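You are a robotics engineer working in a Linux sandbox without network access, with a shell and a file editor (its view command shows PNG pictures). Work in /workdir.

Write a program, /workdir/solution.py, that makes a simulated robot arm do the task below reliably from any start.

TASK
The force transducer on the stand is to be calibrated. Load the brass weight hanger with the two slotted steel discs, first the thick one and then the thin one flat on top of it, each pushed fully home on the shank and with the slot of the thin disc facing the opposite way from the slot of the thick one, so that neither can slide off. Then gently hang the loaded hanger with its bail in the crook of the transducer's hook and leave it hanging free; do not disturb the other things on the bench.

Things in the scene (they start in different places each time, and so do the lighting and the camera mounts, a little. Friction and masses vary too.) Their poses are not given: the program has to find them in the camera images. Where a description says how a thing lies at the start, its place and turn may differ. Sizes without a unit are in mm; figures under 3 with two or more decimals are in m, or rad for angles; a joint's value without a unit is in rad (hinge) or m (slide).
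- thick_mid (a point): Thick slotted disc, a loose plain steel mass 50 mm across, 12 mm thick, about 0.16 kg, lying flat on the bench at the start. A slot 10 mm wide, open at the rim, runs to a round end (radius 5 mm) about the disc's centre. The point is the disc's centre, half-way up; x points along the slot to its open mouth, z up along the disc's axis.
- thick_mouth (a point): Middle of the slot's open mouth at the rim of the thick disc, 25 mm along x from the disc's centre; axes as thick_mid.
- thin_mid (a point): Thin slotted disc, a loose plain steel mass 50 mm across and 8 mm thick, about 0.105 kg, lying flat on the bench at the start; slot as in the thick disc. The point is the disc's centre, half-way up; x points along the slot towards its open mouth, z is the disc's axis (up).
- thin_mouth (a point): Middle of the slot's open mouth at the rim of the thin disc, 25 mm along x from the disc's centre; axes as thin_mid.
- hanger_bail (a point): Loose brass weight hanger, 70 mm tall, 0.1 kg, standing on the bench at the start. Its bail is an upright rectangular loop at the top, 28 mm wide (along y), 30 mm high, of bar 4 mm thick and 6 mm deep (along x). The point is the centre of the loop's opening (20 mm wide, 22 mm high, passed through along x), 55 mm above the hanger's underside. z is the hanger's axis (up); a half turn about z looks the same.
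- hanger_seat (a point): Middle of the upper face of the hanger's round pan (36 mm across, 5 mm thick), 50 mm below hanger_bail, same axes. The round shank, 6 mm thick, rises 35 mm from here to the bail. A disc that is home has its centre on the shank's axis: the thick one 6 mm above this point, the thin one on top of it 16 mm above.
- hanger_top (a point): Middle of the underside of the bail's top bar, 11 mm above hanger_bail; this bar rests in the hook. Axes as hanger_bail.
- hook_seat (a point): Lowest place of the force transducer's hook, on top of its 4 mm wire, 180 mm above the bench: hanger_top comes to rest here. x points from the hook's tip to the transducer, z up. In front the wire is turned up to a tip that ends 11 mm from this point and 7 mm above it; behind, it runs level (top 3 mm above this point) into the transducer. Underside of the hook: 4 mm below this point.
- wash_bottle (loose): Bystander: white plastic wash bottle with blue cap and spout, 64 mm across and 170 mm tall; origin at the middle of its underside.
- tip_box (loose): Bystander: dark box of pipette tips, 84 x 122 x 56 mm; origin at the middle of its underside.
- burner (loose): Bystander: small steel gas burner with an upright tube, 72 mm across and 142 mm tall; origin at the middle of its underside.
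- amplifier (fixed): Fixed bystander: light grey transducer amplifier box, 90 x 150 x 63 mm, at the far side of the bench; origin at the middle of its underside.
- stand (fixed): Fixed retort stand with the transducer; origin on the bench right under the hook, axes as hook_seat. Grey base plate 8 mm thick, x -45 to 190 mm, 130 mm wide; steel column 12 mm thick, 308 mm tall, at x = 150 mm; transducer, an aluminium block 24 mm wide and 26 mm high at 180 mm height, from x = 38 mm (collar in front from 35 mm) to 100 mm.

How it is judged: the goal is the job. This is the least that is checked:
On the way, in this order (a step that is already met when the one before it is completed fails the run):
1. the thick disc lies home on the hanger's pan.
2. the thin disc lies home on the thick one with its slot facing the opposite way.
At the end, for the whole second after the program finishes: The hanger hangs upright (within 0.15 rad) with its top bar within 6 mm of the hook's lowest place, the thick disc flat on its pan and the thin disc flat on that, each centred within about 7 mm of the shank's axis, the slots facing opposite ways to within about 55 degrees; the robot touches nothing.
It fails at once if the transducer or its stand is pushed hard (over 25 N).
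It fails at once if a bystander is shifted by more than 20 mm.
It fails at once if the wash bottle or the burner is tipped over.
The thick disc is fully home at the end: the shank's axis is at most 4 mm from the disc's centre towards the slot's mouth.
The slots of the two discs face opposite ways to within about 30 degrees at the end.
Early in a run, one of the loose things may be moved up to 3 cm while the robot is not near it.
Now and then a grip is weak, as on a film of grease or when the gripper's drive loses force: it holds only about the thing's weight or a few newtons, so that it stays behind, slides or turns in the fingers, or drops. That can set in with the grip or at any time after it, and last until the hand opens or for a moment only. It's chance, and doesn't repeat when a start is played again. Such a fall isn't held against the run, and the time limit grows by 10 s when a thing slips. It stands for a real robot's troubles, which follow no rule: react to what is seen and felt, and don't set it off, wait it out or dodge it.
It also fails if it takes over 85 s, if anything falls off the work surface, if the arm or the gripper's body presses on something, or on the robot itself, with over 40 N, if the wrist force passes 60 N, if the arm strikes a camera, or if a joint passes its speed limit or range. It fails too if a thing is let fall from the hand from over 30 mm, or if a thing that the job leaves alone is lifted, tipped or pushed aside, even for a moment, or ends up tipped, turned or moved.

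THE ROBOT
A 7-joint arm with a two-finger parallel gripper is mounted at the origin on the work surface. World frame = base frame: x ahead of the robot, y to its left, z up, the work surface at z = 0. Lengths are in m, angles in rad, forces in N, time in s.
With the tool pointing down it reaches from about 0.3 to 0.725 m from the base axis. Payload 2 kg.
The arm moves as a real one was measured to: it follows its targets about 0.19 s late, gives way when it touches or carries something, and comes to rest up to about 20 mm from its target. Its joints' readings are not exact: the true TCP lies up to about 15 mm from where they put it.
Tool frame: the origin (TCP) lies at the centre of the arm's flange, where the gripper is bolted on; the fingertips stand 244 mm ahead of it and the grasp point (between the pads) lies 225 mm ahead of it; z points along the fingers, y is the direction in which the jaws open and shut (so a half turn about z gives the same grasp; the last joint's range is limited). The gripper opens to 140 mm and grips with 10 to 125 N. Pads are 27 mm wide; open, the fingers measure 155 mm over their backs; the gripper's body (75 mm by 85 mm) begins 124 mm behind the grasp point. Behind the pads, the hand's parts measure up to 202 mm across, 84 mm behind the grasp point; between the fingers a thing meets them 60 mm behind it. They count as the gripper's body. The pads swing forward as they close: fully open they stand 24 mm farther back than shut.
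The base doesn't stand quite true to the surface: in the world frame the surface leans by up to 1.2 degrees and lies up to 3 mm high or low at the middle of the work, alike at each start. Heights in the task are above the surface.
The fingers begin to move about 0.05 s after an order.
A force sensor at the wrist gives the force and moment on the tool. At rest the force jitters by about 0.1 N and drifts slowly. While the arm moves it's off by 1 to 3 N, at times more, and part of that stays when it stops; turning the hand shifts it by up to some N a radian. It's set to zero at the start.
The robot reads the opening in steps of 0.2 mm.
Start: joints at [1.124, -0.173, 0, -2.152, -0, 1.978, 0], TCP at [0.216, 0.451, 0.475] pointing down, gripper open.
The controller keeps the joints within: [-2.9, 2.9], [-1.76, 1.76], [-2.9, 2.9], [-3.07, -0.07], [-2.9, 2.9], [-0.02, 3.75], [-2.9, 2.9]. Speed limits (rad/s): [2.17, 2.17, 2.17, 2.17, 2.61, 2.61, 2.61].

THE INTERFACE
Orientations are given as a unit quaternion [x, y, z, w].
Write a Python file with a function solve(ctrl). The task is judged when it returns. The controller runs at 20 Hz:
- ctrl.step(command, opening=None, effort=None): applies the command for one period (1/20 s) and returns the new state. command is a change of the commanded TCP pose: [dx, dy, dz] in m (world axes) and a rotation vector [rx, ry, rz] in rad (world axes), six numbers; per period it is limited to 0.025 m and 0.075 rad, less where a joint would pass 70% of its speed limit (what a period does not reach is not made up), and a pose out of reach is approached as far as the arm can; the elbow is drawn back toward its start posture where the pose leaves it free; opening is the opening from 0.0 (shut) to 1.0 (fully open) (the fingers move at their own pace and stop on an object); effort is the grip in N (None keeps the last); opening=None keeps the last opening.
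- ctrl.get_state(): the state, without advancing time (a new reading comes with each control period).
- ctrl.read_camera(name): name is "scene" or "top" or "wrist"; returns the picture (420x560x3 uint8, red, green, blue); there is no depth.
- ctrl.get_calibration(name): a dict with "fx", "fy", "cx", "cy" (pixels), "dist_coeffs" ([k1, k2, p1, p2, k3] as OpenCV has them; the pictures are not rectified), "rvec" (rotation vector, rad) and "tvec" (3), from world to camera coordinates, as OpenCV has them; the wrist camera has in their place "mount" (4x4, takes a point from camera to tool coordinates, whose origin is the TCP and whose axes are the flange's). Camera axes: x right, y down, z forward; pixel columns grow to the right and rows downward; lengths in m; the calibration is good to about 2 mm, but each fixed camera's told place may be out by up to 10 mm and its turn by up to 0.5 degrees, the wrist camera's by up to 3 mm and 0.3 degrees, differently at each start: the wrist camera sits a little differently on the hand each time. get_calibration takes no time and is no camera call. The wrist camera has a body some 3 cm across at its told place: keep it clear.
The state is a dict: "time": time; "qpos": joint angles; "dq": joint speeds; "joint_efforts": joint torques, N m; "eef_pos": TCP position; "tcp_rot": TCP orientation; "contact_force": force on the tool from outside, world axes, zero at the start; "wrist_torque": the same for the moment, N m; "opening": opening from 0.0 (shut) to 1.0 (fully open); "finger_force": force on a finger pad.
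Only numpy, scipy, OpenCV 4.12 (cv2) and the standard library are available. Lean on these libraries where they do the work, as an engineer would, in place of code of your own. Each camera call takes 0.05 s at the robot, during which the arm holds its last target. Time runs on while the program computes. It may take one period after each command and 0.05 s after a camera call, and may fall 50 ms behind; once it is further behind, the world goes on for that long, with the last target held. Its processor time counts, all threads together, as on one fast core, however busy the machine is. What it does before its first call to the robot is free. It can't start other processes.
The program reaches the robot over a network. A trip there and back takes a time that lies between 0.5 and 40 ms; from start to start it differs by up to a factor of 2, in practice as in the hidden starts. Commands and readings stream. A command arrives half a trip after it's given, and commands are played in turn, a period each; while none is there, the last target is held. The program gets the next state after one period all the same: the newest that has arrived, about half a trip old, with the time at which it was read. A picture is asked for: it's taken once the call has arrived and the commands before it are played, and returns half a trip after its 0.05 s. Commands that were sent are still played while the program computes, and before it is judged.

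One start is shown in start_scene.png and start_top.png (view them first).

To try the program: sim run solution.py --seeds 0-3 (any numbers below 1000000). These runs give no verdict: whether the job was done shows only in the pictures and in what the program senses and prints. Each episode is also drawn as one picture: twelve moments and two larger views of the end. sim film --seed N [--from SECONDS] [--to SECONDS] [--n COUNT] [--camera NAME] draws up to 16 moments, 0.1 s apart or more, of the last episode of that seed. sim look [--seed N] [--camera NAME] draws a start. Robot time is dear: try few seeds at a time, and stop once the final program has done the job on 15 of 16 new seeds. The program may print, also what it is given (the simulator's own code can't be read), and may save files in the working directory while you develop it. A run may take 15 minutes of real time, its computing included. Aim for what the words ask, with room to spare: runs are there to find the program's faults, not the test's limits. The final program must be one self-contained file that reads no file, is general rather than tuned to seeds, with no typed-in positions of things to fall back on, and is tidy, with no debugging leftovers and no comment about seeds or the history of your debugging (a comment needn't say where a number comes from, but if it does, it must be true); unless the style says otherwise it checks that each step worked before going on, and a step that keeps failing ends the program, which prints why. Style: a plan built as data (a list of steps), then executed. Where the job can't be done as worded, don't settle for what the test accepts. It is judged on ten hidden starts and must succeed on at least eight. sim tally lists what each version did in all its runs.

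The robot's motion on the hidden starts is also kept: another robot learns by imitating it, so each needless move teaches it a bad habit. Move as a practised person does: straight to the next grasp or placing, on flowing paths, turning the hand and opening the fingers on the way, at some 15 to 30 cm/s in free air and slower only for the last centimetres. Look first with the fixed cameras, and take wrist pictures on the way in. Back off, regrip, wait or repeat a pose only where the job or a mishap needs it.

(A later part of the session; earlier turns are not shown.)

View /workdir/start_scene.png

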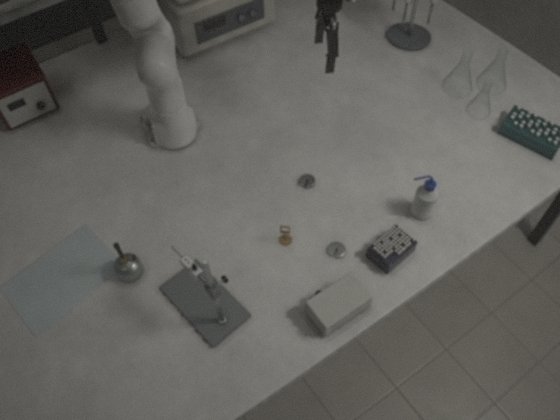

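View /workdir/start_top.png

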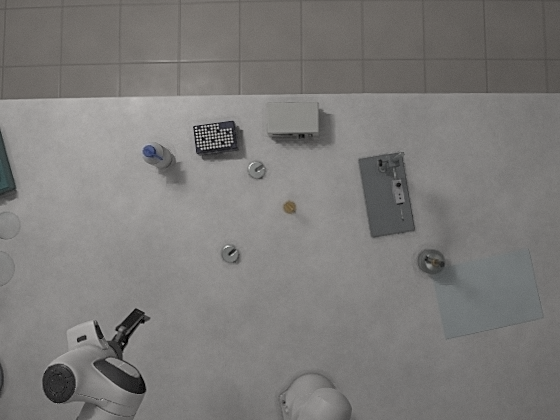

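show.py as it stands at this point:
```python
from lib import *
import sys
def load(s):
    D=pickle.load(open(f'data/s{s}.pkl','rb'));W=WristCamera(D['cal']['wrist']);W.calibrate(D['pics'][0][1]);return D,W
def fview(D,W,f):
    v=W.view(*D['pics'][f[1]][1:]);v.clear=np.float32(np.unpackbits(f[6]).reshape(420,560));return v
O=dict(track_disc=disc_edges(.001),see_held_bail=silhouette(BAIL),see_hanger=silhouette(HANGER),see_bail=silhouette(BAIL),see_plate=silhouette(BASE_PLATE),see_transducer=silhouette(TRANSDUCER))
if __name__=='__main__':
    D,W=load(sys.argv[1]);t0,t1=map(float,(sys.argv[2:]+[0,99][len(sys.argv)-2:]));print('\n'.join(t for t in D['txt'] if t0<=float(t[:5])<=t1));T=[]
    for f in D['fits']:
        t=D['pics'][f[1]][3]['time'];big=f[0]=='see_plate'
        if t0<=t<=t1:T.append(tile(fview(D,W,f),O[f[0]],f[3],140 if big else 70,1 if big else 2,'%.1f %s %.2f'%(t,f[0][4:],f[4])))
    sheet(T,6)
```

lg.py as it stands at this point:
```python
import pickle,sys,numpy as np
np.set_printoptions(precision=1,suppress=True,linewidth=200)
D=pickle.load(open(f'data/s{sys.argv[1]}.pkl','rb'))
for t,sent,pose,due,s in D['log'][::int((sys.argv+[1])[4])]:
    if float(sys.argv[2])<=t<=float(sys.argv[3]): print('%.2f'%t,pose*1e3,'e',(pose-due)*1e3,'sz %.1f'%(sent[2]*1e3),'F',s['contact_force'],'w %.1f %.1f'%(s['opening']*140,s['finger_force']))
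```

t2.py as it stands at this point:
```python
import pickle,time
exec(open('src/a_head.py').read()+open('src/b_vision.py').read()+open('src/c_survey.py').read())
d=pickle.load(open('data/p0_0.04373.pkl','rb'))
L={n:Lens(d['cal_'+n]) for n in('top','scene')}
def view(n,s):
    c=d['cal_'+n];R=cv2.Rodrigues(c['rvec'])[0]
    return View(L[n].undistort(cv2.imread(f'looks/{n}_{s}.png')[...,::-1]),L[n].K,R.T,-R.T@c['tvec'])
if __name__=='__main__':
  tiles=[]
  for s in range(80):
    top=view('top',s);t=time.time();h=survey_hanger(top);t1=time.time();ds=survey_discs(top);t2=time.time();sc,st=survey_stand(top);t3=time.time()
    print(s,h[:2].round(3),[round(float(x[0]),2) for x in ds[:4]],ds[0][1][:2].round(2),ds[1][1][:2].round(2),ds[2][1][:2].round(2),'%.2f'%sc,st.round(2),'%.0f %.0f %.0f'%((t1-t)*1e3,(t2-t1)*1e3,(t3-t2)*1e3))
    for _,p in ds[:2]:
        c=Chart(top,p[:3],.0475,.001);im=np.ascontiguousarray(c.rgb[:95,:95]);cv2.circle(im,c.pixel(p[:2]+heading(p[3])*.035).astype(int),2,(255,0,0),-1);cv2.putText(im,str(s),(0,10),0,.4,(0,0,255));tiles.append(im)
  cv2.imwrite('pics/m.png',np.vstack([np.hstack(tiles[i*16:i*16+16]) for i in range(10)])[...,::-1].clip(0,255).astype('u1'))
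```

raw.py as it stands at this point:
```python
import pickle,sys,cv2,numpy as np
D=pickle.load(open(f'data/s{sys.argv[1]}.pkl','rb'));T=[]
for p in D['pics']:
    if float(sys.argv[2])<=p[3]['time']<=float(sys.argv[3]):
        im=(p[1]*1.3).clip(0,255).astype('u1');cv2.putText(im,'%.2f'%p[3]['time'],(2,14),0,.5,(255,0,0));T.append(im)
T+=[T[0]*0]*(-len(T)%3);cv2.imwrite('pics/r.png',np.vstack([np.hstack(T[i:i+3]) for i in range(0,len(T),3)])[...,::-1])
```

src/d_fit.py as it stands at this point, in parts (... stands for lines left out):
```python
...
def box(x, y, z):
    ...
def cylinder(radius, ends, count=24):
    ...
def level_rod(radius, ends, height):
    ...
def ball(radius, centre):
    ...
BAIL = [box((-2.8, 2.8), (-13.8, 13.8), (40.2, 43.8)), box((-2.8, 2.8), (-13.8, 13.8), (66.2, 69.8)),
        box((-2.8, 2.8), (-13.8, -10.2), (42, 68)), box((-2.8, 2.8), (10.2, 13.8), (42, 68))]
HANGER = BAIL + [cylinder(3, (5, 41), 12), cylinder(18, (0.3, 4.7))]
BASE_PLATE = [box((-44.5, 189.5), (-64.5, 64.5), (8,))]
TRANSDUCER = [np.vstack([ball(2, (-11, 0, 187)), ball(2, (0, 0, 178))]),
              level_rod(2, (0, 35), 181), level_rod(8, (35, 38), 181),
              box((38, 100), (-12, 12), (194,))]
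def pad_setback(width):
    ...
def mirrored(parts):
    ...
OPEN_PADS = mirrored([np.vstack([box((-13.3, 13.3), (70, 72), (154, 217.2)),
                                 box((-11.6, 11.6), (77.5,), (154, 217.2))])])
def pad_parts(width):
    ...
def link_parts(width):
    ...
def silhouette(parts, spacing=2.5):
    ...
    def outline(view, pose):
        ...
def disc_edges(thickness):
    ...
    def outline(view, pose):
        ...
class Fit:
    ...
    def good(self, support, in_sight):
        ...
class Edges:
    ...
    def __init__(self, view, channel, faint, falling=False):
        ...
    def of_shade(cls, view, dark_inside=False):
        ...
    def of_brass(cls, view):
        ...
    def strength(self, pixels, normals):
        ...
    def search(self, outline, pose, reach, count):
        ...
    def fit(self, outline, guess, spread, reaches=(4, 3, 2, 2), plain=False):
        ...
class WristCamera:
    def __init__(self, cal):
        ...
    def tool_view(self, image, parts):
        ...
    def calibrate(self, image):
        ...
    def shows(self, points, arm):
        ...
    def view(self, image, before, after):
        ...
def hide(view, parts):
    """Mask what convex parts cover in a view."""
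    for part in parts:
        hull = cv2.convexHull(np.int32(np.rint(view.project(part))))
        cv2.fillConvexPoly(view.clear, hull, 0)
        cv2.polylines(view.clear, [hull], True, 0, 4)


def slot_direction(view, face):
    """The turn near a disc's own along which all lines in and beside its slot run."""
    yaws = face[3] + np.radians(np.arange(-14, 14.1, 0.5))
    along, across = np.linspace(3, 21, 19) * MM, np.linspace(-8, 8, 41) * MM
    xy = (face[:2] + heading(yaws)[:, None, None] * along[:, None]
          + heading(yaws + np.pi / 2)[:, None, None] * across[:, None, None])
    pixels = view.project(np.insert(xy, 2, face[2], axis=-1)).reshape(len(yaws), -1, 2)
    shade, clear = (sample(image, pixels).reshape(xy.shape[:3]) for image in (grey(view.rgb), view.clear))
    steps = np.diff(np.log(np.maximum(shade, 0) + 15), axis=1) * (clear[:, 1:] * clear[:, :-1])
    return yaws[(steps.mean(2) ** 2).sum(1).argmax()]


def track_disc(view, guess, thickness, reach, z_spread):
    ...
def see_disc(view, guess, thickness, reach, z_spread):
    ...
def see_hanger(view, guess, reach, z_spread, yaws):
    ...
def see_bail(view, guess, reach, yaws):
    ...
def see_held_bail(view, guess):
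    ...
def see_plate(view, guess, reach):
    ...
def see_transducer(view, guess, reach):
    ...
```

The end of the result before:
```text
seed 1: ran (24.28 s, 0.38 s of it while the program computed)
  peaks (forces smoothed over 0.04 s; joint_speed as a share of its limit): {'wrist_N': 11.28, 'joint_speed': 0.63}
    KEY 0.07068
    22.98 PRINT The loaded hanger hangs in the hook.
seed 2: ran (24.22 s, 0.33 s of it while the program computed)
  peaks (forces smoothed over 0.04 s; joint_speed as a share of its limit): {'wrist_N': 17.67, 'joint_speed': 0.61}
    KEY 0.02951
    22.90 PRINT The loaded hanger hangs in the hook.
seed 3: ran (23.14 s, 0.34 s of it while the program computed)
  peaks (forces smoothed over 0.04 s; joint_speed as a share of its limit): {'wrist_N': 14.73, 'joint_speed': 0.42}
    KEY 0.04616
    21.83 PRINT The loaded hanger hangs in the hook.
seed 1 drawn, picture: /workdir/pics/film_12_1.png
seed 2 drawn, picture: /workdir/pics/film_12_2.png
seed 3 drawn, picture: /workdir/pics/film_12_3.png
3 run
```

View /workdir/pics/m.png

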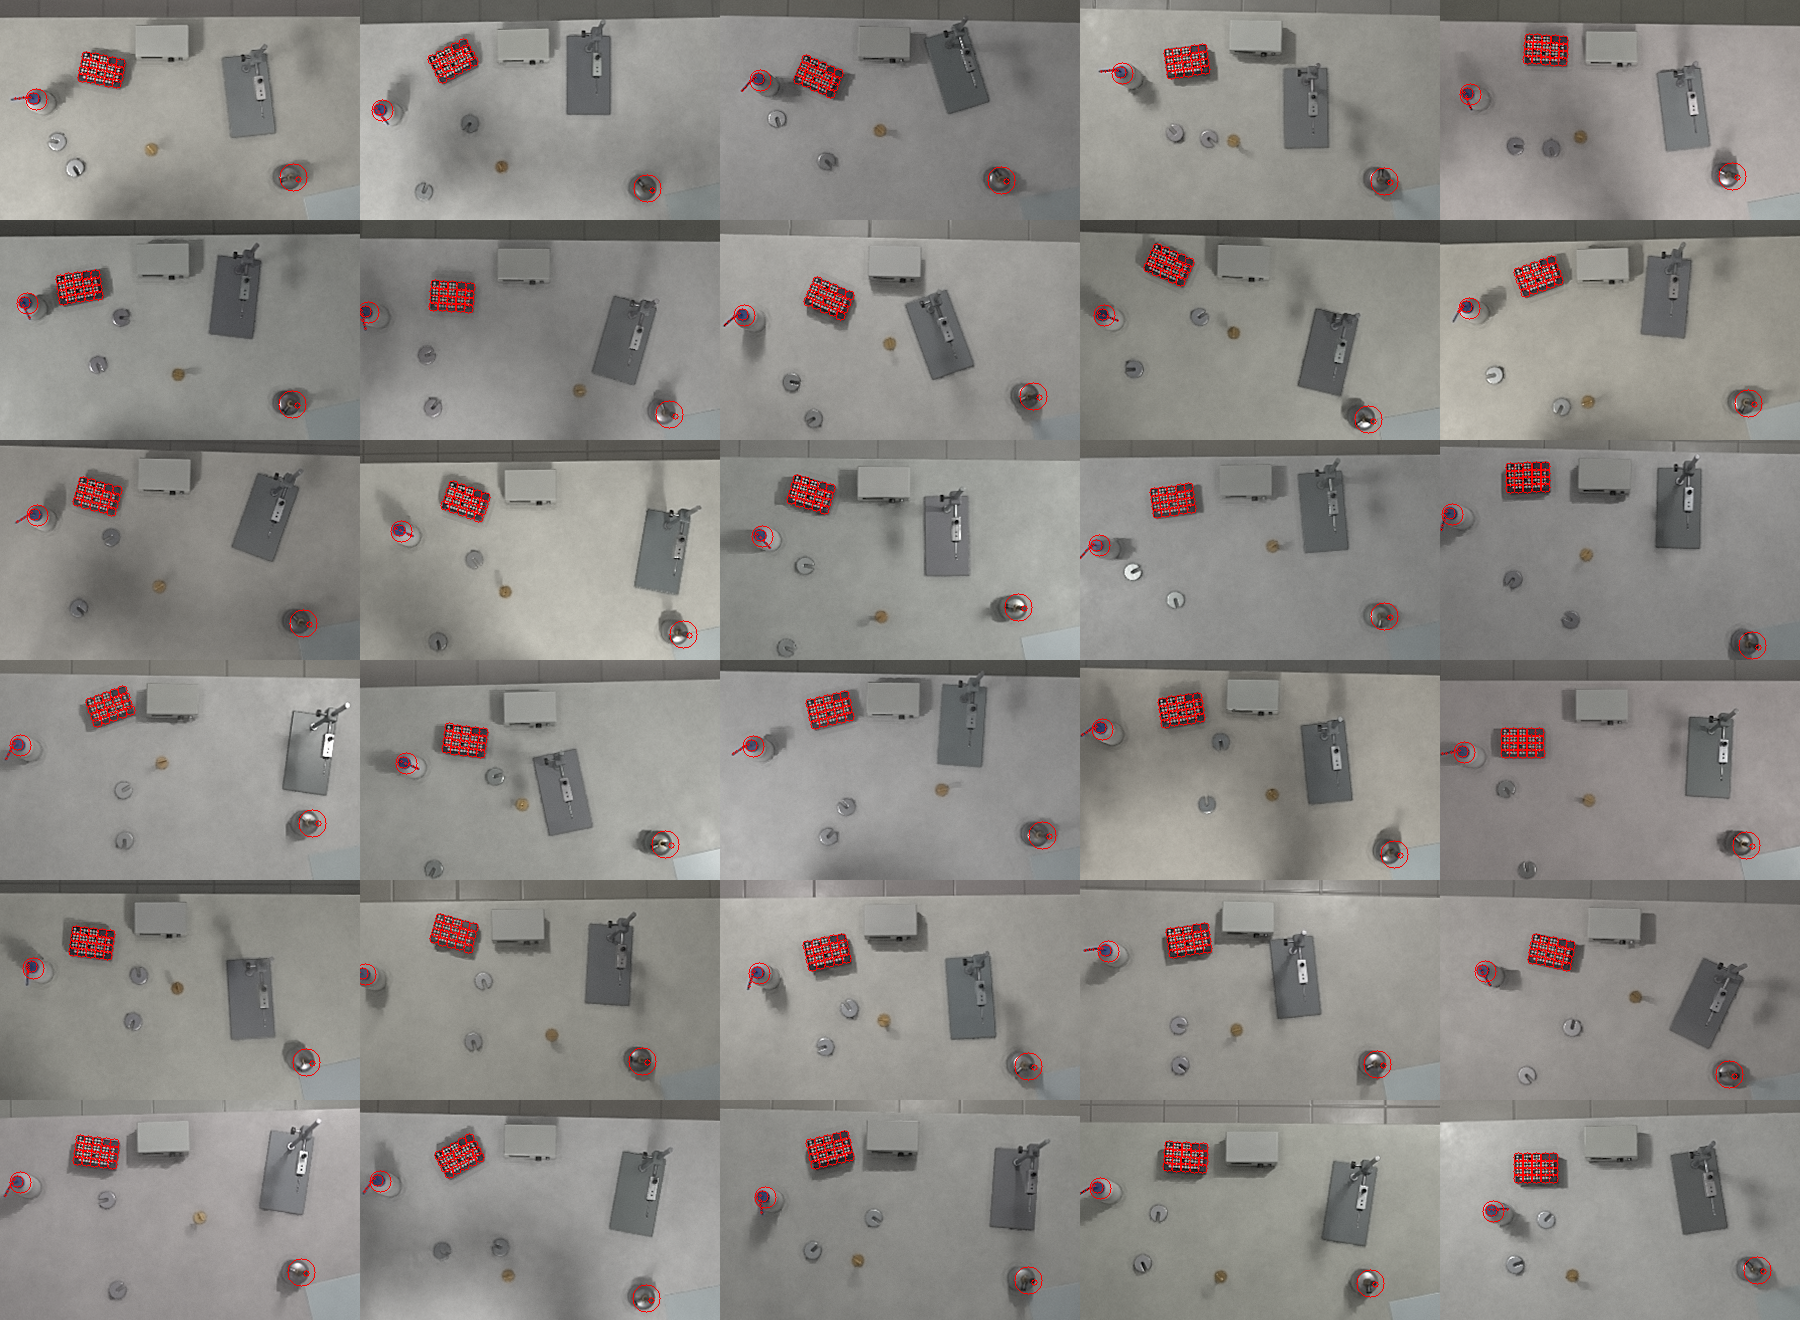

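```bash
cd /workdir; for s in 1 3 2; do python3 show.py $s | grep -v track_disc; echo; done; cat > ends.py <<'E'
import sys,glob,cv2,numpy as np,os
T=[]
for s in sys.argv[1:]:
    f=max(glob.glob(f'pics/film_*_{s}.png'),key=os.path.getmtime);im=cv2.imread(f)
    a=cv2.resize(im[860:1085,160:385],(450,450),interpolation=cv2.INTER_CUBIC)[:,60:390];a=np.hstack([(a*1.25).clip(0,255).astype('u1'),np.vstack([im[:225,10:280],im[450:675,910:1180]])]);cv2.putText(a,s,(3,22),0,.8,(0,0,255),2);T.append(a)
T+=[T[0]*0]*(-len(T)%3);cv2.imwrite('pics/r.png',np.vstack([np.hstack(T[i:i+3]) for i in range(0,len(T),3)]))
E
python3 ends.py 1 2 3; sim tally | tail -3
```

View /workdir/pics/r.png

View /workdir/pics/m.png

```text
 0.29    see_hanger [ 471.7  120.5    0.  2075. ] 0.63 1.00
 0.29 survey True {'thick': array([ 586. ,  227.2,   12. , 2513.3]), 'thin': array([ 391.2,  365.4,    8. , 5654.9])} [ 459.  136.    0. 2075.] [ 649.  -121.5    0.   -27.9]
 0.29 == pick_disc thick
 0.29 travel [ 586.   227.2   16.1 -628.3] 2.50
 4.06 touch [ 605.   205.5    3.9 -612.2] [-0.3 -0.1  3.6]
 4.61 grip [ 605.6  205.8    7.5 -611.5] 47.7 36.6
 4.61 == load_disc thick
 4.61 travel [  482.4    95.6    15.6 -1047.2] 1.08
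 5.43    in hand [   -1.5    -0.3    11.4 -3158.4]
 5.43    see_hanger [ 476.   115.5    1.6 1971.9] 0.92 1.00
 6.01    in hand [   -1.7    -0.5    11.4 -3158.4]
 6.01    see_hanger [ 465.2  108.9    1.7 1908.7] 0.19 0.83
 6.01    see_hanger [ 456.9  105.6    3.  1488.5] 0.84 0.93
 6.01 travel [  468.5    59.4    18.6 -1309. ] 0.67
 6.93    in hand [   -1.4    -0.4    11.4 -3158.5]
 6.93    see_hanger [ 458.1  105.3    5.1 1485.4] 0.91 1.00
 8.38 touch [  458.1   102.2    12.5 -1305.6] [-2.9 -2.1 12.3]
 8.46    see_bail [ 457.8  105.1    5.1 1476.2] 0.94 0.91
 8.46 ON SHANK [-1.9  0.3] 19.5 deg
 8.78    see_bail [ 457.4  105.     5.1 1474.8] 0.93 1.00
 8.78 ON SHANK [-1.3 -1.7] 19.5 deg
 8.78 == pick_disc thin
 8.78 travel [ 391.2  365.4   12.1 -628.3] 1.59
11.41 touch [ 417.3  341.4    4.2 -403. ] [-5.4 -3.6 39. ]
11.96 grip [ 417.6  340.9    8.1 -401. ] 47.2 35.7
11.96 == load_disc thin
11.96 travel [  446.6   148.3    28.7 -1325.5] 1.28
13.39    in hand [-10.3  -0.2   8.4 -26.3]
13.39    see_bail [ 457.5  105.     5.1 1489. ] 0.95 0.75
13.39 travel [  448.6   139.6    28.7 -1285.3] 0.42
13.93    in hand [-11.3  -0.4   8.4  -8.6]
13.93    see_bail [ 457.2  104.8    5.1 1502.8] 0.96 0.88
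14.97 touch [  460.6    96.7    26.8 -1285.4] [-0.3 -0.2  3.2]
15.06    see_bail [ 457.7  105.     5.1 1492.8] 0.93 0.94
15.06 ON SHANK [-1.3 -0.1] -159.7 deg
15.39    see_bail [ 457.5  105.     5.1 1478.2] 0.93 1.00
15.39 ON SHANK [0.2 1. ] -158.8 deg
15.39 == pick_hanger
15.39 travel [  457.5   105.     83.1 -1663.4] 0.72
16.23    see_bail [ 457.4  103.9    5.1 1476.8] 0.96 1.00
17.38 grip [  457.3   103.4    35.7 -1664.8] 26.9 34.4
17.47    see_bail [  459.4   104.3     5.1 -1664.4] 0.69 0.49
17.47    in hand [ -1.2   2.3 -30.6   0.5]
17.47 == hang
17.47 travel [ 631.5 -142.8  162.7  -27.9] 2.17
19.80    see_held_bail [ 627.1 -140.5  120.5  -60.9] 0.89 0.49
19.80    in hand [ -1.2   0.1 -40.    1.2]
19.80    see_plate [ 668.2 -151.9    2.3  -53.3] 0.74 0.43
19.80    see_transducer [ 669.1 -148.1    5.1  -28.9] 0.86 0.30
20.29    see_held_bail [ 637.5 -144.3  126.2  -25.5] 0.88 0.49
20.29    in hand [ -1.2   0.1 -39.5   2. ]
20.29    see_plate [ 668.2 -152.7    0.2  -50.4] 0.67 0.56
20.29    see_transducer [ 668.7 -148.2    5.1  -30.2] 0.94 0.41
21.54 touch [ 669.1 -148.2  162.7  -30.9] [-1.   0.4  3.6]
22.98    see_bail [ 668.1 -151.2  119.1   -9. ] 0.90 1.00
22.98 PRINT The loaded hanger hangs in the hook.

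 0.30    see_hanger [ 517.2  105.3    0.  2812.5] 0.46 1.00
 0.30 survey True {'thick': array([534. , 276. ,  12. , 523.6]), 'thin': array([ 520.8,  168.8,    8. , 3874.6])} [ 516.   100.     0.  2812.5] [ 544.  -113.8    0.    31.4]
 0.30 == pick_disc thick
 0.30 travel [534.  276.   16.1 523.6] 2.15
 3.28 touch [549.4 277.4   3.8 749.4] [-5.2 -4.3 27.6]
 3.83 grip [549.1 279.3   8.2 751.7] 47.7 36.3
 3.83 == load_disc thick
 3.83 travel [472.6 100.1  15.6   0. ] 1.50
 4.62    in hand [-3.8 -0.7 11.4  7.4]
 4.62    see_hanger [ 525.4  102.7    2.8 2790.9] 0.96 1.00
 5.69    in hand [ -3.6  -0.3  11.4 -10. ]
 5.69    see_hanger [ 527.9  104.4    4.7 2812.6] 0.91 0.64
 7.49 touch [533.4 104.8  12.6  -0.6] [-1.  -0.3  4.5]
 7.58    see_bail [ 529.   105.4    4.7 2802. ] 0.96 0.94
 7.58 ON SHANK [ 1.6 -1. ] -161.1 deg
 7.91    see_bail [ 529.9  105.4    4.7 2793.9] 0.97 1.00
 7.91 ON SHANK [ 1.4 -0.8] -160.7 deg
 7.91 == pick_disc thin
 7.91 travel [520.8 168.8  12.1 733. ] 1.43
 9.82 touch [533.3 176.    3.8 872.9] [-11.7   2.   20.7]
10.37 grip [534.  175.1   7.6 873.2] 47.4 36.2
10.37 == load_disc thin
10.37 travel [576.4 105.   28.3  -9.7] 1.48
12.05    in hand [  -1.3   -0.3    8.4 3106.2]
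12.05    see_bail [ 529.6  105.2    4.7 2785.4] 0.82 1.00
13.20 touch [533.  105.1  23.8  -9.7] [-2.4 -0.7  9.3]
13.28    see_bail [ 529.7  105.1    4.7 2798.5] 0.96 0.98
13.28 ON SHANK [-2.8  0.6] 17.1 deg
14.23 touch [527.3 105.6  23.8  -9.3] [-2.5 -0.5 14.3]
14.31    see_bail [ 529.1  105.     4.7 2791.9] 0.98 1.00
14.31 ON SHANK [2.9 0.5] 17.5 deg
15.21 touch [529.8 106.   24.1 -10. ] [-0.4 -0.2  2.5]
15.54    see_bail [ 529.2  105.     4.7 2783.8] 0.97 1.00
15.54 ON SHANK [-1.2 -0.5] 17.9 deg
15.54 == pick_hanger
16.49 grip [ 529.4  106.3   38.6 -352.9] 26.7 34.9
16.57    see_bail [ 527.9  101.9    4.7 -409.3] 0.64 0.62
16.57    in hand [  0.1  -4.7 -33.9 -55.7]
16.57 == hang
16.57 travel [ 518.5 -112.3  165.6   31.4] 1.78
18.61    see_held_bail [ 516.2 -109.6  133.5   19.8] 0.78 0.52
18.61    in hand [  0.1  -0.  -33.5   1.2]
18.61    see_plate [ 555.6 -116.8   -2.1   17.9] 0.74 0.55
18.61    see_transducer [ 555.4 -112.3    4.7   31.5] 0.89 0.38
19.10    see_held_bail [ 523.5 -112.6  131.    33.7] 0.82 0.51
19.10    in hand [  0.1   0.  -32.7   2.1]
19.10    see_plate [ 555.5 -117.6   -4.7   19.3] 0.74 0.56
19.10    see_transducer [ 554.6 -112.6    4.7   31.4] 0.93 0.40
20.40 touch [ 554.5 -112.9  154.5   30.1] [-2.6  0.1  4.2]
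21.83    see_bail [ 554.7 -114.9  118.7  -23. ] 0.95 1.00
21.83 PRINT The loaded hanger hangs in the hook.

 0.34    see_hanger [ 563.    68.8    0.  2449. ] 0.66 1.00
 0.34 survey True {'thick': array([ 482. ,  209.4,   12. , 3560.5]), 'thin': array([ 603.4,  364. ,    8. , 3560.5])} [ 576.   61.    0. 2449.] [ 688.3 -188.7    0.   303.7]
 0.34 == pick_disc thick
 0.34 travel [482.  209.4  16.1 418.9] 2.13
 3.30 touch [485.8 206.4   4.1 802.7] [-7.5 -4.4 11.6]
 3.85 grip [487.3 209.5   7.4 802.4] 47.7 36.4
 3.85 == load_disc thick
 3.85 travel [ 563.6  107.3   15.6 1832.6] 1.40
 4.85    in hand [   -0.6    -0.7    11.4 -3132.5]
 4.85    see_hanger [ 585.9   82.5    2.9 2462. ] 0.95 1.00
 5.49    in hand [   -0.5    -0.2    11.4 -3150.1]
 5.49    see_hanger [ 582.2   82.2    9.4 2496.9] 0.92 1.00
 7.29 touch [ 582.9   81.3   11.4 1837. ] [-3.7 -1.2 17.4]
 7.38    see_bail [ 582.8   80.4    9.4 2454.8] 0.94 1.00
 7.38 ON SHANK [0.8 1.2] 143.9 deg
 7.72    see_bail [ 583.    80.7    9.4 2449.2] 0.95 1.00
 7.72 ON SHANK [0.6 1.3] 144.2 deg
 7.72 == pick_disc thin
 7.72 travel [603.4 364.   12.1 418.9] 1.90
10.93 touch [608.  356.5   3.7 311. ] [-1.2 -1.1  6.9]
11.47 grip [608.5 355.9   7.1 309.8] 47.4 35.8
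11.47 == load_disc thin
11.47 travel [  595.1    33.6    33.  -1321.7] 2.46
14.22    in hand [   -2.8    -0.3     8.4 -3154.9]
14.22    see_bail [ 583.3   77.6    9.4 2455.6] 0.71 1.00
15.97 touch [  584.1    76.2    24.  -1324.7] [-0.4 -0.1  2.3]
16.07    see_bail [ 582.7   78.9    9.4 2452.4] 0.93 1.00
16.07 ON SHANK [ 0.4 -0.5] -37.0 deg
16.41    see_bail [ 582.9   79.1    9.4 2458.8] 0.90 1.00
16.41 ON SHANK [ 0.2 -1.3] -37.4 deg
16.41 == pick_hanger
17.66 grip [ 584.    79.5   44.4 -685. ] 26.4 34.3
17.75    see_bail [ 582.4   78.6    9.3 -692.6] 0.81 0.51
17.75    in hand [ -0.8  -1.7 -35.   -7.9]
17.75 == hang
17.75 travel [ 656.6 -199.7  171.4  303.7] 1.69
19.65    see_held_bail [ 652.7 -201.1  137.1  277.2] 0.88 0.51
19.65    in hand [ -0.9  -0.  -31.6  -2.3]
19.65    see_plate [ 688.7 -202.8   -5.5  297.5] 0.71 0.56
19.65    see_transducer [ 685.  -198.1    9.4  304.1] 0.91 0.48
20.16    see_held_bail [ 659.2 -202.6  137.6  305.7] 0.90 0.51
20.16    in hand [ -0.9  -0.  -32.1  -4.4]
20.16    see_plate [ 689.2 -203.1   -6.3  317. ] 0.62 0.58
20.16    see_transducer [ 684.8 -198.9    9.4  304.6] 0.95 0.50
21.41 touch [ 685.7 -198.   159.8  313.8] [-1.4 -0.6  5.9]
22.90    see_bail [ 687.  -199.9  123.4  293.7] 0.90 1.00
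22.90 PRINT The loaded hanger hangs in the hook.

version 6, dev.py: 1 runs, on seeds 0; peak wrist force 8 N, highest fall 0 mm, largest shift of a thing to be left alone 0 mm
version 7, dev.py: 3 runs, on seeds 1-3; peak wrist force 18 N, highest fall 0 mm, largest shift of a thing to be left alone 0 mm
The program as it stands hasn't run.
```

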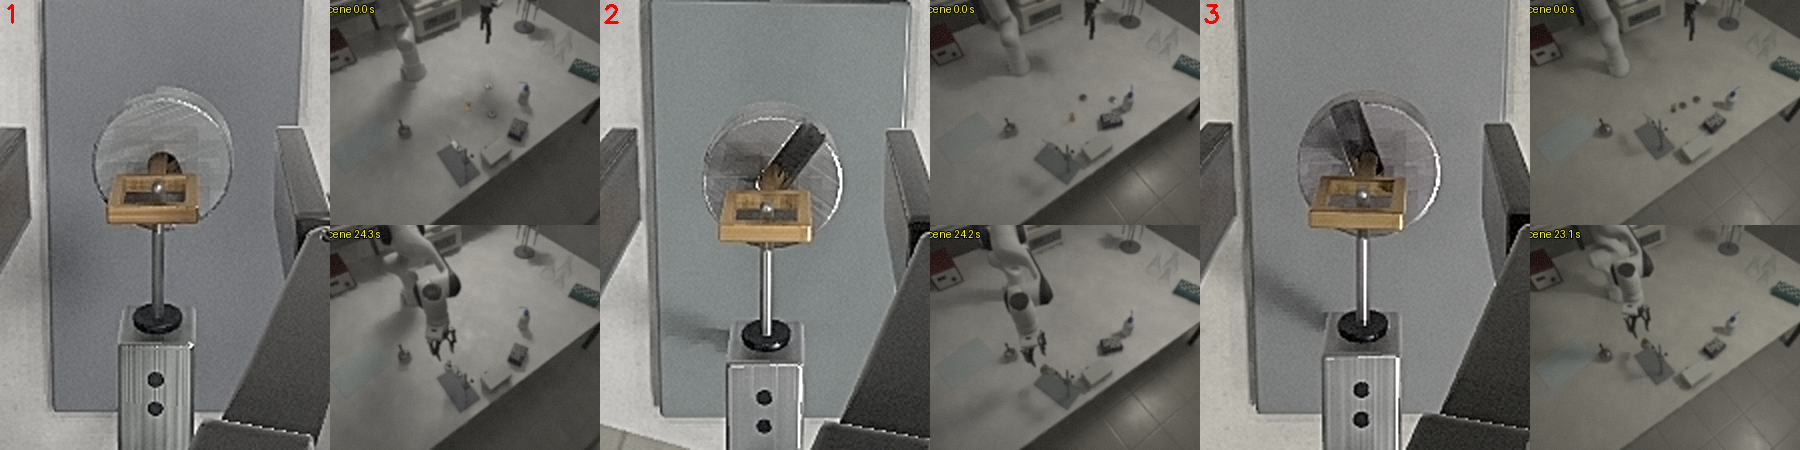

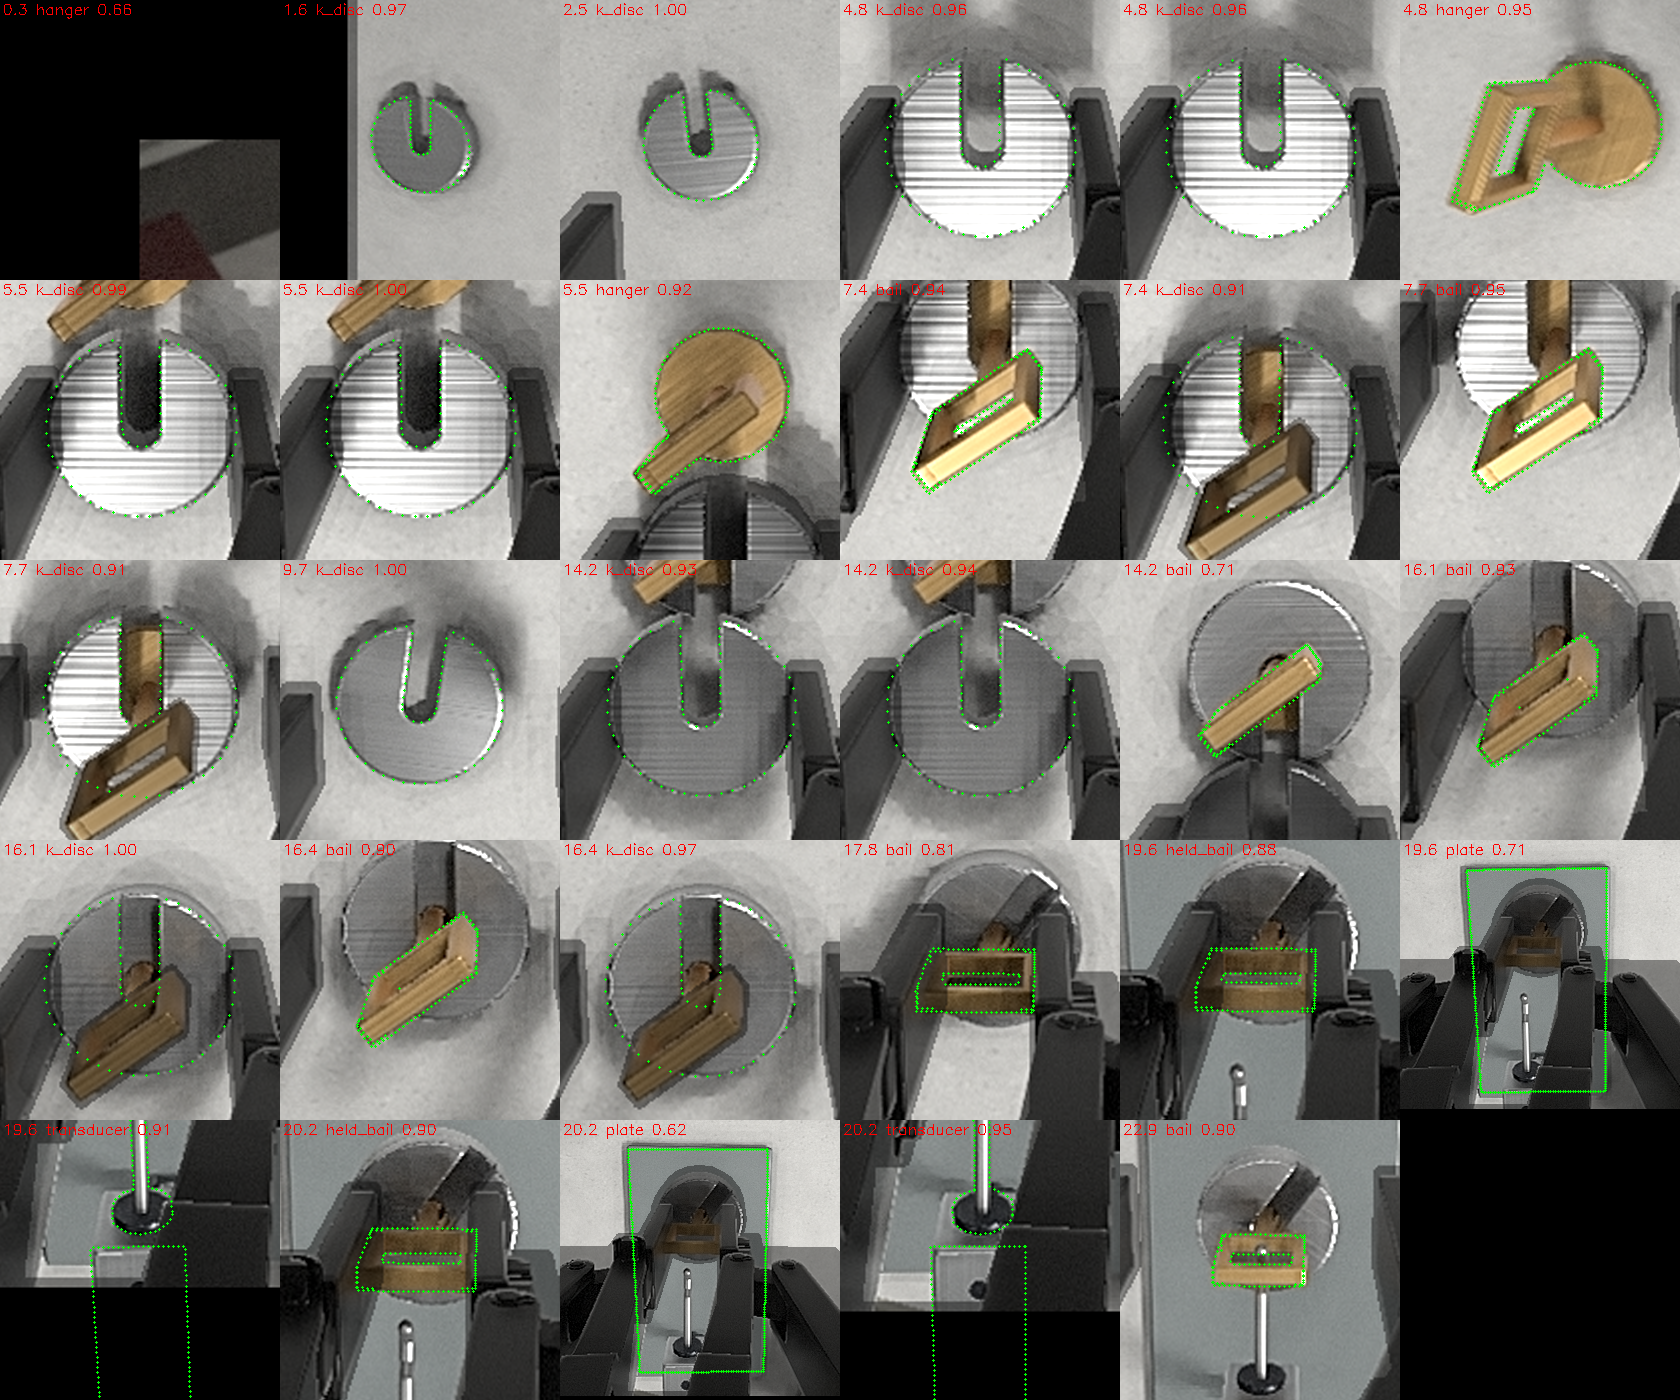

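```bash
cd /workdir; python3 show.py 1 8.7 12.1; python3 lg.py 1 10.5 12.1 2; cat > slips.py <<'E'
import pickle,sys,numpy as np
for s in sys.argv[1:]:
    D=pickle.load(open(f'data/s{s}.pkl','rb'));L=D['log'];f=np.array([l[4]['finger_force'] for l in L]);w=np.array([l[4]['opening']*140 for l in L])
    print(s,[(round(L[i][0],2),round(float(f[i])),round(float(w[i]),1)) for i in range(3,len(L)-4) if f[i-3:i].max()>30 and f[i-3]>30 and abs(f[i]-f[i-1])>2 and w[i+3]<w[i-3]+4])
E
python3 slips.py 0 1 2 3
cat > t18.py <<'E'
from show import *
T=[]
for s in range(4):
    D,W=load(s)
    for n,i in(('top',1),('scene',3)):
        c=D['cal'][n];L=Lens(c);R=cv2.Rodrigues(c['rvec'])[0];v=View(L.undistort(D['pics'][i][1]),L.K,R.T,-R.T@c['tvec']);st=D['pics'][i][3]
        A=Rotation.from_quat(st['tcp_rot']).as_matrix();o=silhouette([p@A.T+st['eef_pos'] for p in OPEN_PADS],1)
        T.append(tile(v,o,np.zeros(4),44,5))
sheet(T[::2]+T[1::2],4)
E
python3 t18.py
```

View /workdir/pics/m.png

```text
 8.78    see_bail [ 457.4  105.     5.1 1474.8] 0.93 1.00
 8.78    track_disc [  459.3   104.1    22.1 -4467.4] 0.94 0.83
 8.78 ON SHANK [-1.3 -1.7] 19.5 deg
 8.78 == pick_disc thin
 8.78 travel [ 391.2  365.4   12.1 -628.3] 1.59
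10.01    track_disc [ 416.3  341.3    8.5 5881.9] 0.94 1.00
11.41 touch [ 417.3  341.4    4.2 -403. ] [-5.4 -3.6 39. ]
11.96 grip [ 417.6  340.9    8.1 -401. ] 47.2 35.7
11.96 == load_disc thin
11.96 travel [  446.6   148.3    28.7 -1325.5] 1.28
10.56 [ 409.6  348.1   15.7 -459.7] e [ -2.3   2.8   0.9 -16.7] sz 12.6 F [-2.2  0.3 -0.7] w 65.9 0.0
10.66 [ 411.5  347.9   13.  -428.5] e [ -4.3   6.    0.1 -22.1] sz 12.6 F [-2.4  0.6 -0. ] w 65.9 0.0
10.76 [ 413.2  346.5   11.7 -412.4] e [ -3.1   5.2  -1.  -11.1] sz 12.6 F [-2.6  0.7 -0.4] w 65.9 0.0
10.86 [ 414.9  344.5   11.4 -404.6] e [-1.3  3.2 -1.2 -3.3] sz 12.6 F [-1.9  1.   0.3] w 65.9 0.0
10.96 [ 416.2  343.    11.3 -402.2] e [-0.1  1.6 -1.3 -0.8] sz 10.3 F [-2.1  0.7  0.2] w 65.9 0.0
11.06 [ 416.8  342.3   11.3 -402. ] e [ 0.6  1.  -1.2 -0.7] sz 6.8 F [-2.4  0.6 -0.1] w 65.9 0.0
11.16 [ 417.6  342.3   11.  -402.5] e [ 1.3  1.  -0.1 -1.2] sz 3.2 F [-2.1  0.7 -0.1] w 65.9 0.0
11.26 [ 417.7  342.1    9.3 -403.1] e [ 1.4  0.7  1.4 -1.8] sz -0.3 F [-2.1  0.5  0.4] w 65.9 0.0
11.36 [ 417.5  341.6    6.1 -403.2] e [ 1.2  0.2  1.8 -1.9] sz -3.2 F [-1.9  0.6  0.3] w 65.9 0.0
11.46 [ 418.1  342.     4.6 -402.4] e [ 1.8  0.7  0.4 -1.1] sz 7.7 F [-1.6  0.4  1.3] w 65.9 0.0
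11.56 [ 418.3  342.4    4.8 -401.2] e [2.  1.  0.6 0.1] sz 7.7 F [-2.2  0.3 -0.7] w 65.9 0.0
11.66 [ 417.8  342.2    4.9 -400.6] e [ 1.5  0.8 -0.9  0.7] sz 7.7 F [-3.6 -5.8 12.1] w 63.6 7.3
11.76 [ 418.5  341.6    6.3 -401. ] e [ 2.2  0.3 -1.4  0.3] sz 7.7 F [-2.   0.4 -0.1] w 57.0 0.0
11.86 [ 418.4  341.5    6.7 -401.1] e [ 2.1  0.1 -1.   0.2] sz 7.7 F [-1.9  0.6  0. ] w 50.8 0.0
11.96 [ 417.6  340.9    8.1 -401. ] e [ 1.3 -0.5  0.4  0.3] sz 7.7 F [-1.9  0.2 -0.5] w 47.2 35.7
12.06 [ 416.3  340.4    8.3 -400.8] e [ 0.  -1.   0.7  0.5] sz 9.8 F [-2.2  0.4 -0.7] w 47.2 35.7
0 [(6.16, 22, 48.8), (6.21, 15, 49.0), (6.26, 41, 47.2)]
1 [(12.66, 17, 48.6), (12.71, 41, 46.7), (17.62, 7, 27.8), (17.67, 5, 27.8)]
2 []
3 []
```

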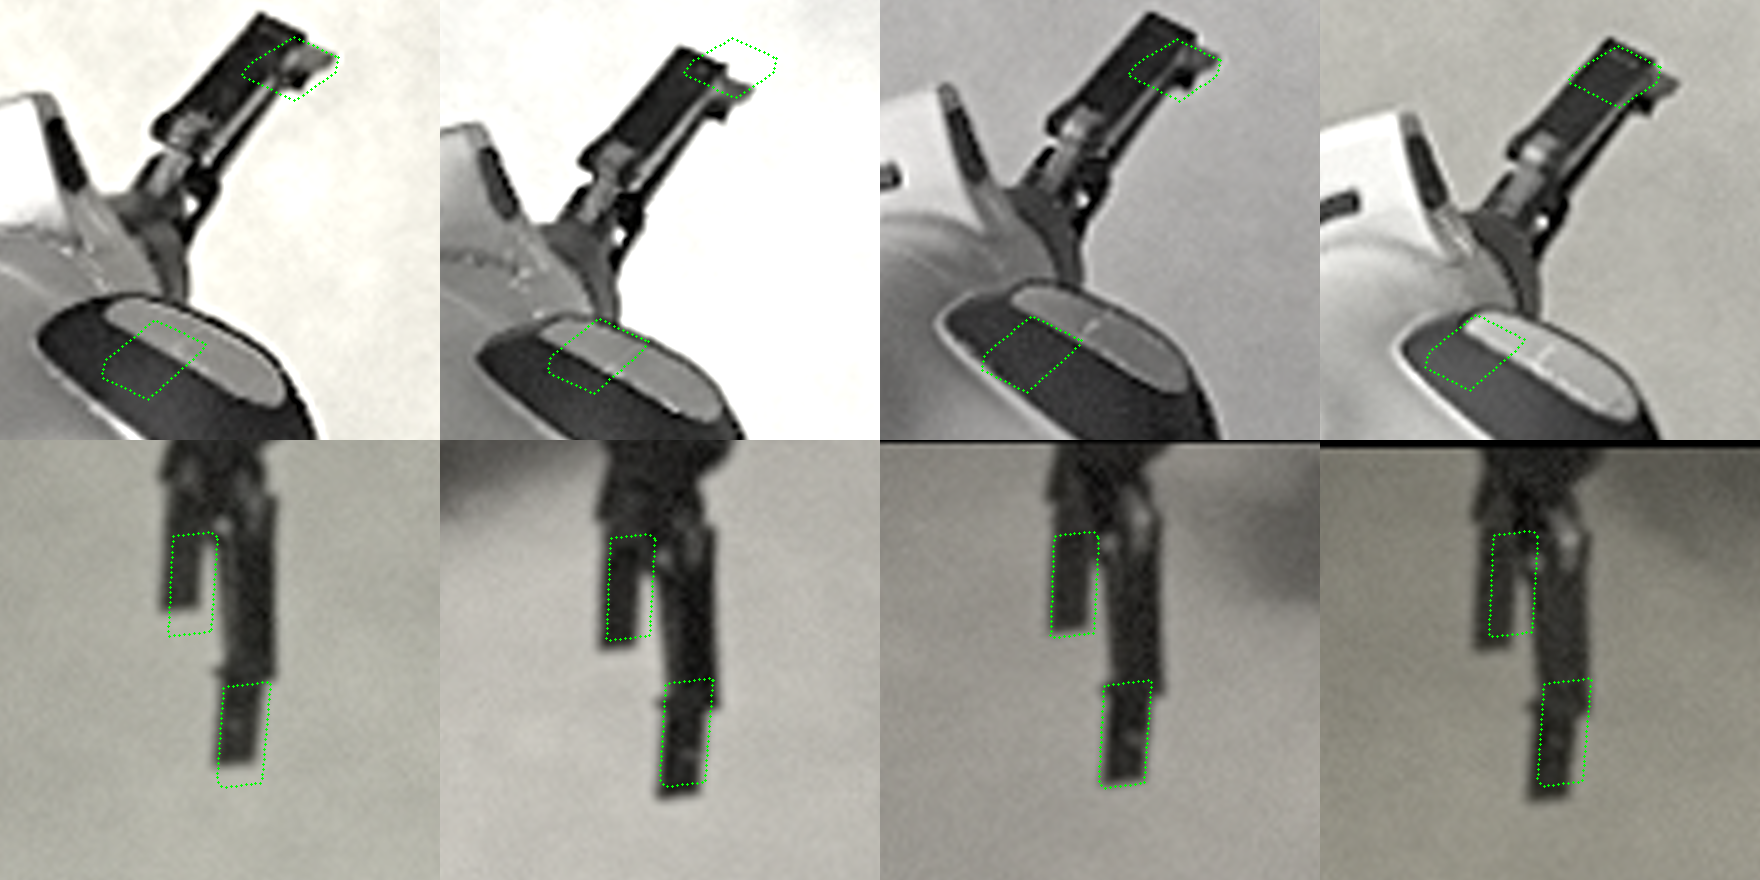

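```bash
cd /workdir; python3 - <<'E'
def edit(p,*pairs):
    p='/workdir/'+p;s=open(p).read()
    for a,b in pairs:
        if isinstance(a,tuple):
            i=s.index(a[0]);j=s.index(a[1],i) if a[1] else len(s);s=s[:i]+b+s[j:]
        else:
            assert a in s,a
            s=s.replace(a,b)
    open(p,'w').write(s)
import inspect
open('/workdir/ed.py','w').write('''def edit(p,*pairs):
    p='/workdir/'+p;s=open(p).read()
    for a,b in pairs:
        if isinstance(a,tuple):
            i=s.index(a[0]);j=s.index(a[1],i) if a[1] else len(s);s=s[:i]+b+s[j:]
        else:
            assert a in s,a
            s=s.replace(a,b)
    open(p,'w').write(s)
''')
edit('src/d_fit.py',("def slot_direction",'''def camera_error(view, arm):
    """The level shift of a fixed camera's told place that makes it show the open fingers truly."""
    finger = np.vstack([box((-13.5, 13.5), (70, 101), (141,)), box((-13.5, 13.5), (55, 68), (70,))])
    outline = silhouette([part @ arm.axes.T + arm.state["eef_pos"] for part in OPEN_PADS + mirrored([finger])], 1)
    _, seen = Edges.of_shade(view, dark_inside=True).search(outline, np.zeros(4), 35 * MM, 51)
    return -seen[:3]


def slot_direction'''))
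E
cat > t19.py <<'E'
from show import *
from t2 import view
class A: pass
T=[]
for s in range(4):
    D,W=load(s);c=D['cal']['top'];L=Lens(c);R=cv2.Rodrigues(c['rvec'])[0];v=View(L.undistort(D['pics'][1][1]),L.K,R.T,-R.T@c['tvec']);a=A();a.state=D['pics'][1][3]
    a.axes=Rotation.from_quat(a.state['tcp_rot']).as_matrix();t=time.time();e=camera_error(v,a);t=time.time()-t
    ds=[p for _,p in survey_discs(v)[:2]];g=[x[1] for x in D['touch'] if x[2]>.06]
    print(e*1e3,t,[min((x[:2]-p[:2] for p in ds),key=np.linalg.norm)*1e3 for x in g],([f for f in D['fits'] if f[0]=='see_transducer'][-1][3]-survey_stand(v)[1])[:2]*1e3)
for s in range(60):
    v=view('top',s);v.centre=v.centre+camera_error(v,a);v.centre=v.centre+camera_error(v,a);T.append(tile(v,silhouette([OPEN_PADS[0]@a.axes.T+a.state['eef_pos']],2),np.zeros(4),25,3))
sheet(T,12)
E
python3 t19.py; python3 raw.py 1 13 15.5
```

View /workdir/pics/m.png

View /workdir/pics/r.png

```text
[-2.8 -2.8 -0. ] 0.023898839950561523 [array([ 7.8, -4.9]), array([ 9.7, -4.8])] [ 0.6 -9.6]
[ 14.  -12.6  -0. ] 0.018449783325195312 [array([ 19. , -21.7]), array([ 26.1, -24. ])] [ 19.6 -26.7]
[-2.8 -2.8 -0. ] 0.013469219207763672 [array([ 3.8, -4.4]), array([ 4.6, -7.5])] [ -3.5 -10.3]
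[ 4.2  8.4 -0. ] 0.016398191452026367 [array([15.4,  1.4]), array([12.5,  7.2])] [10.6  1.2]
```

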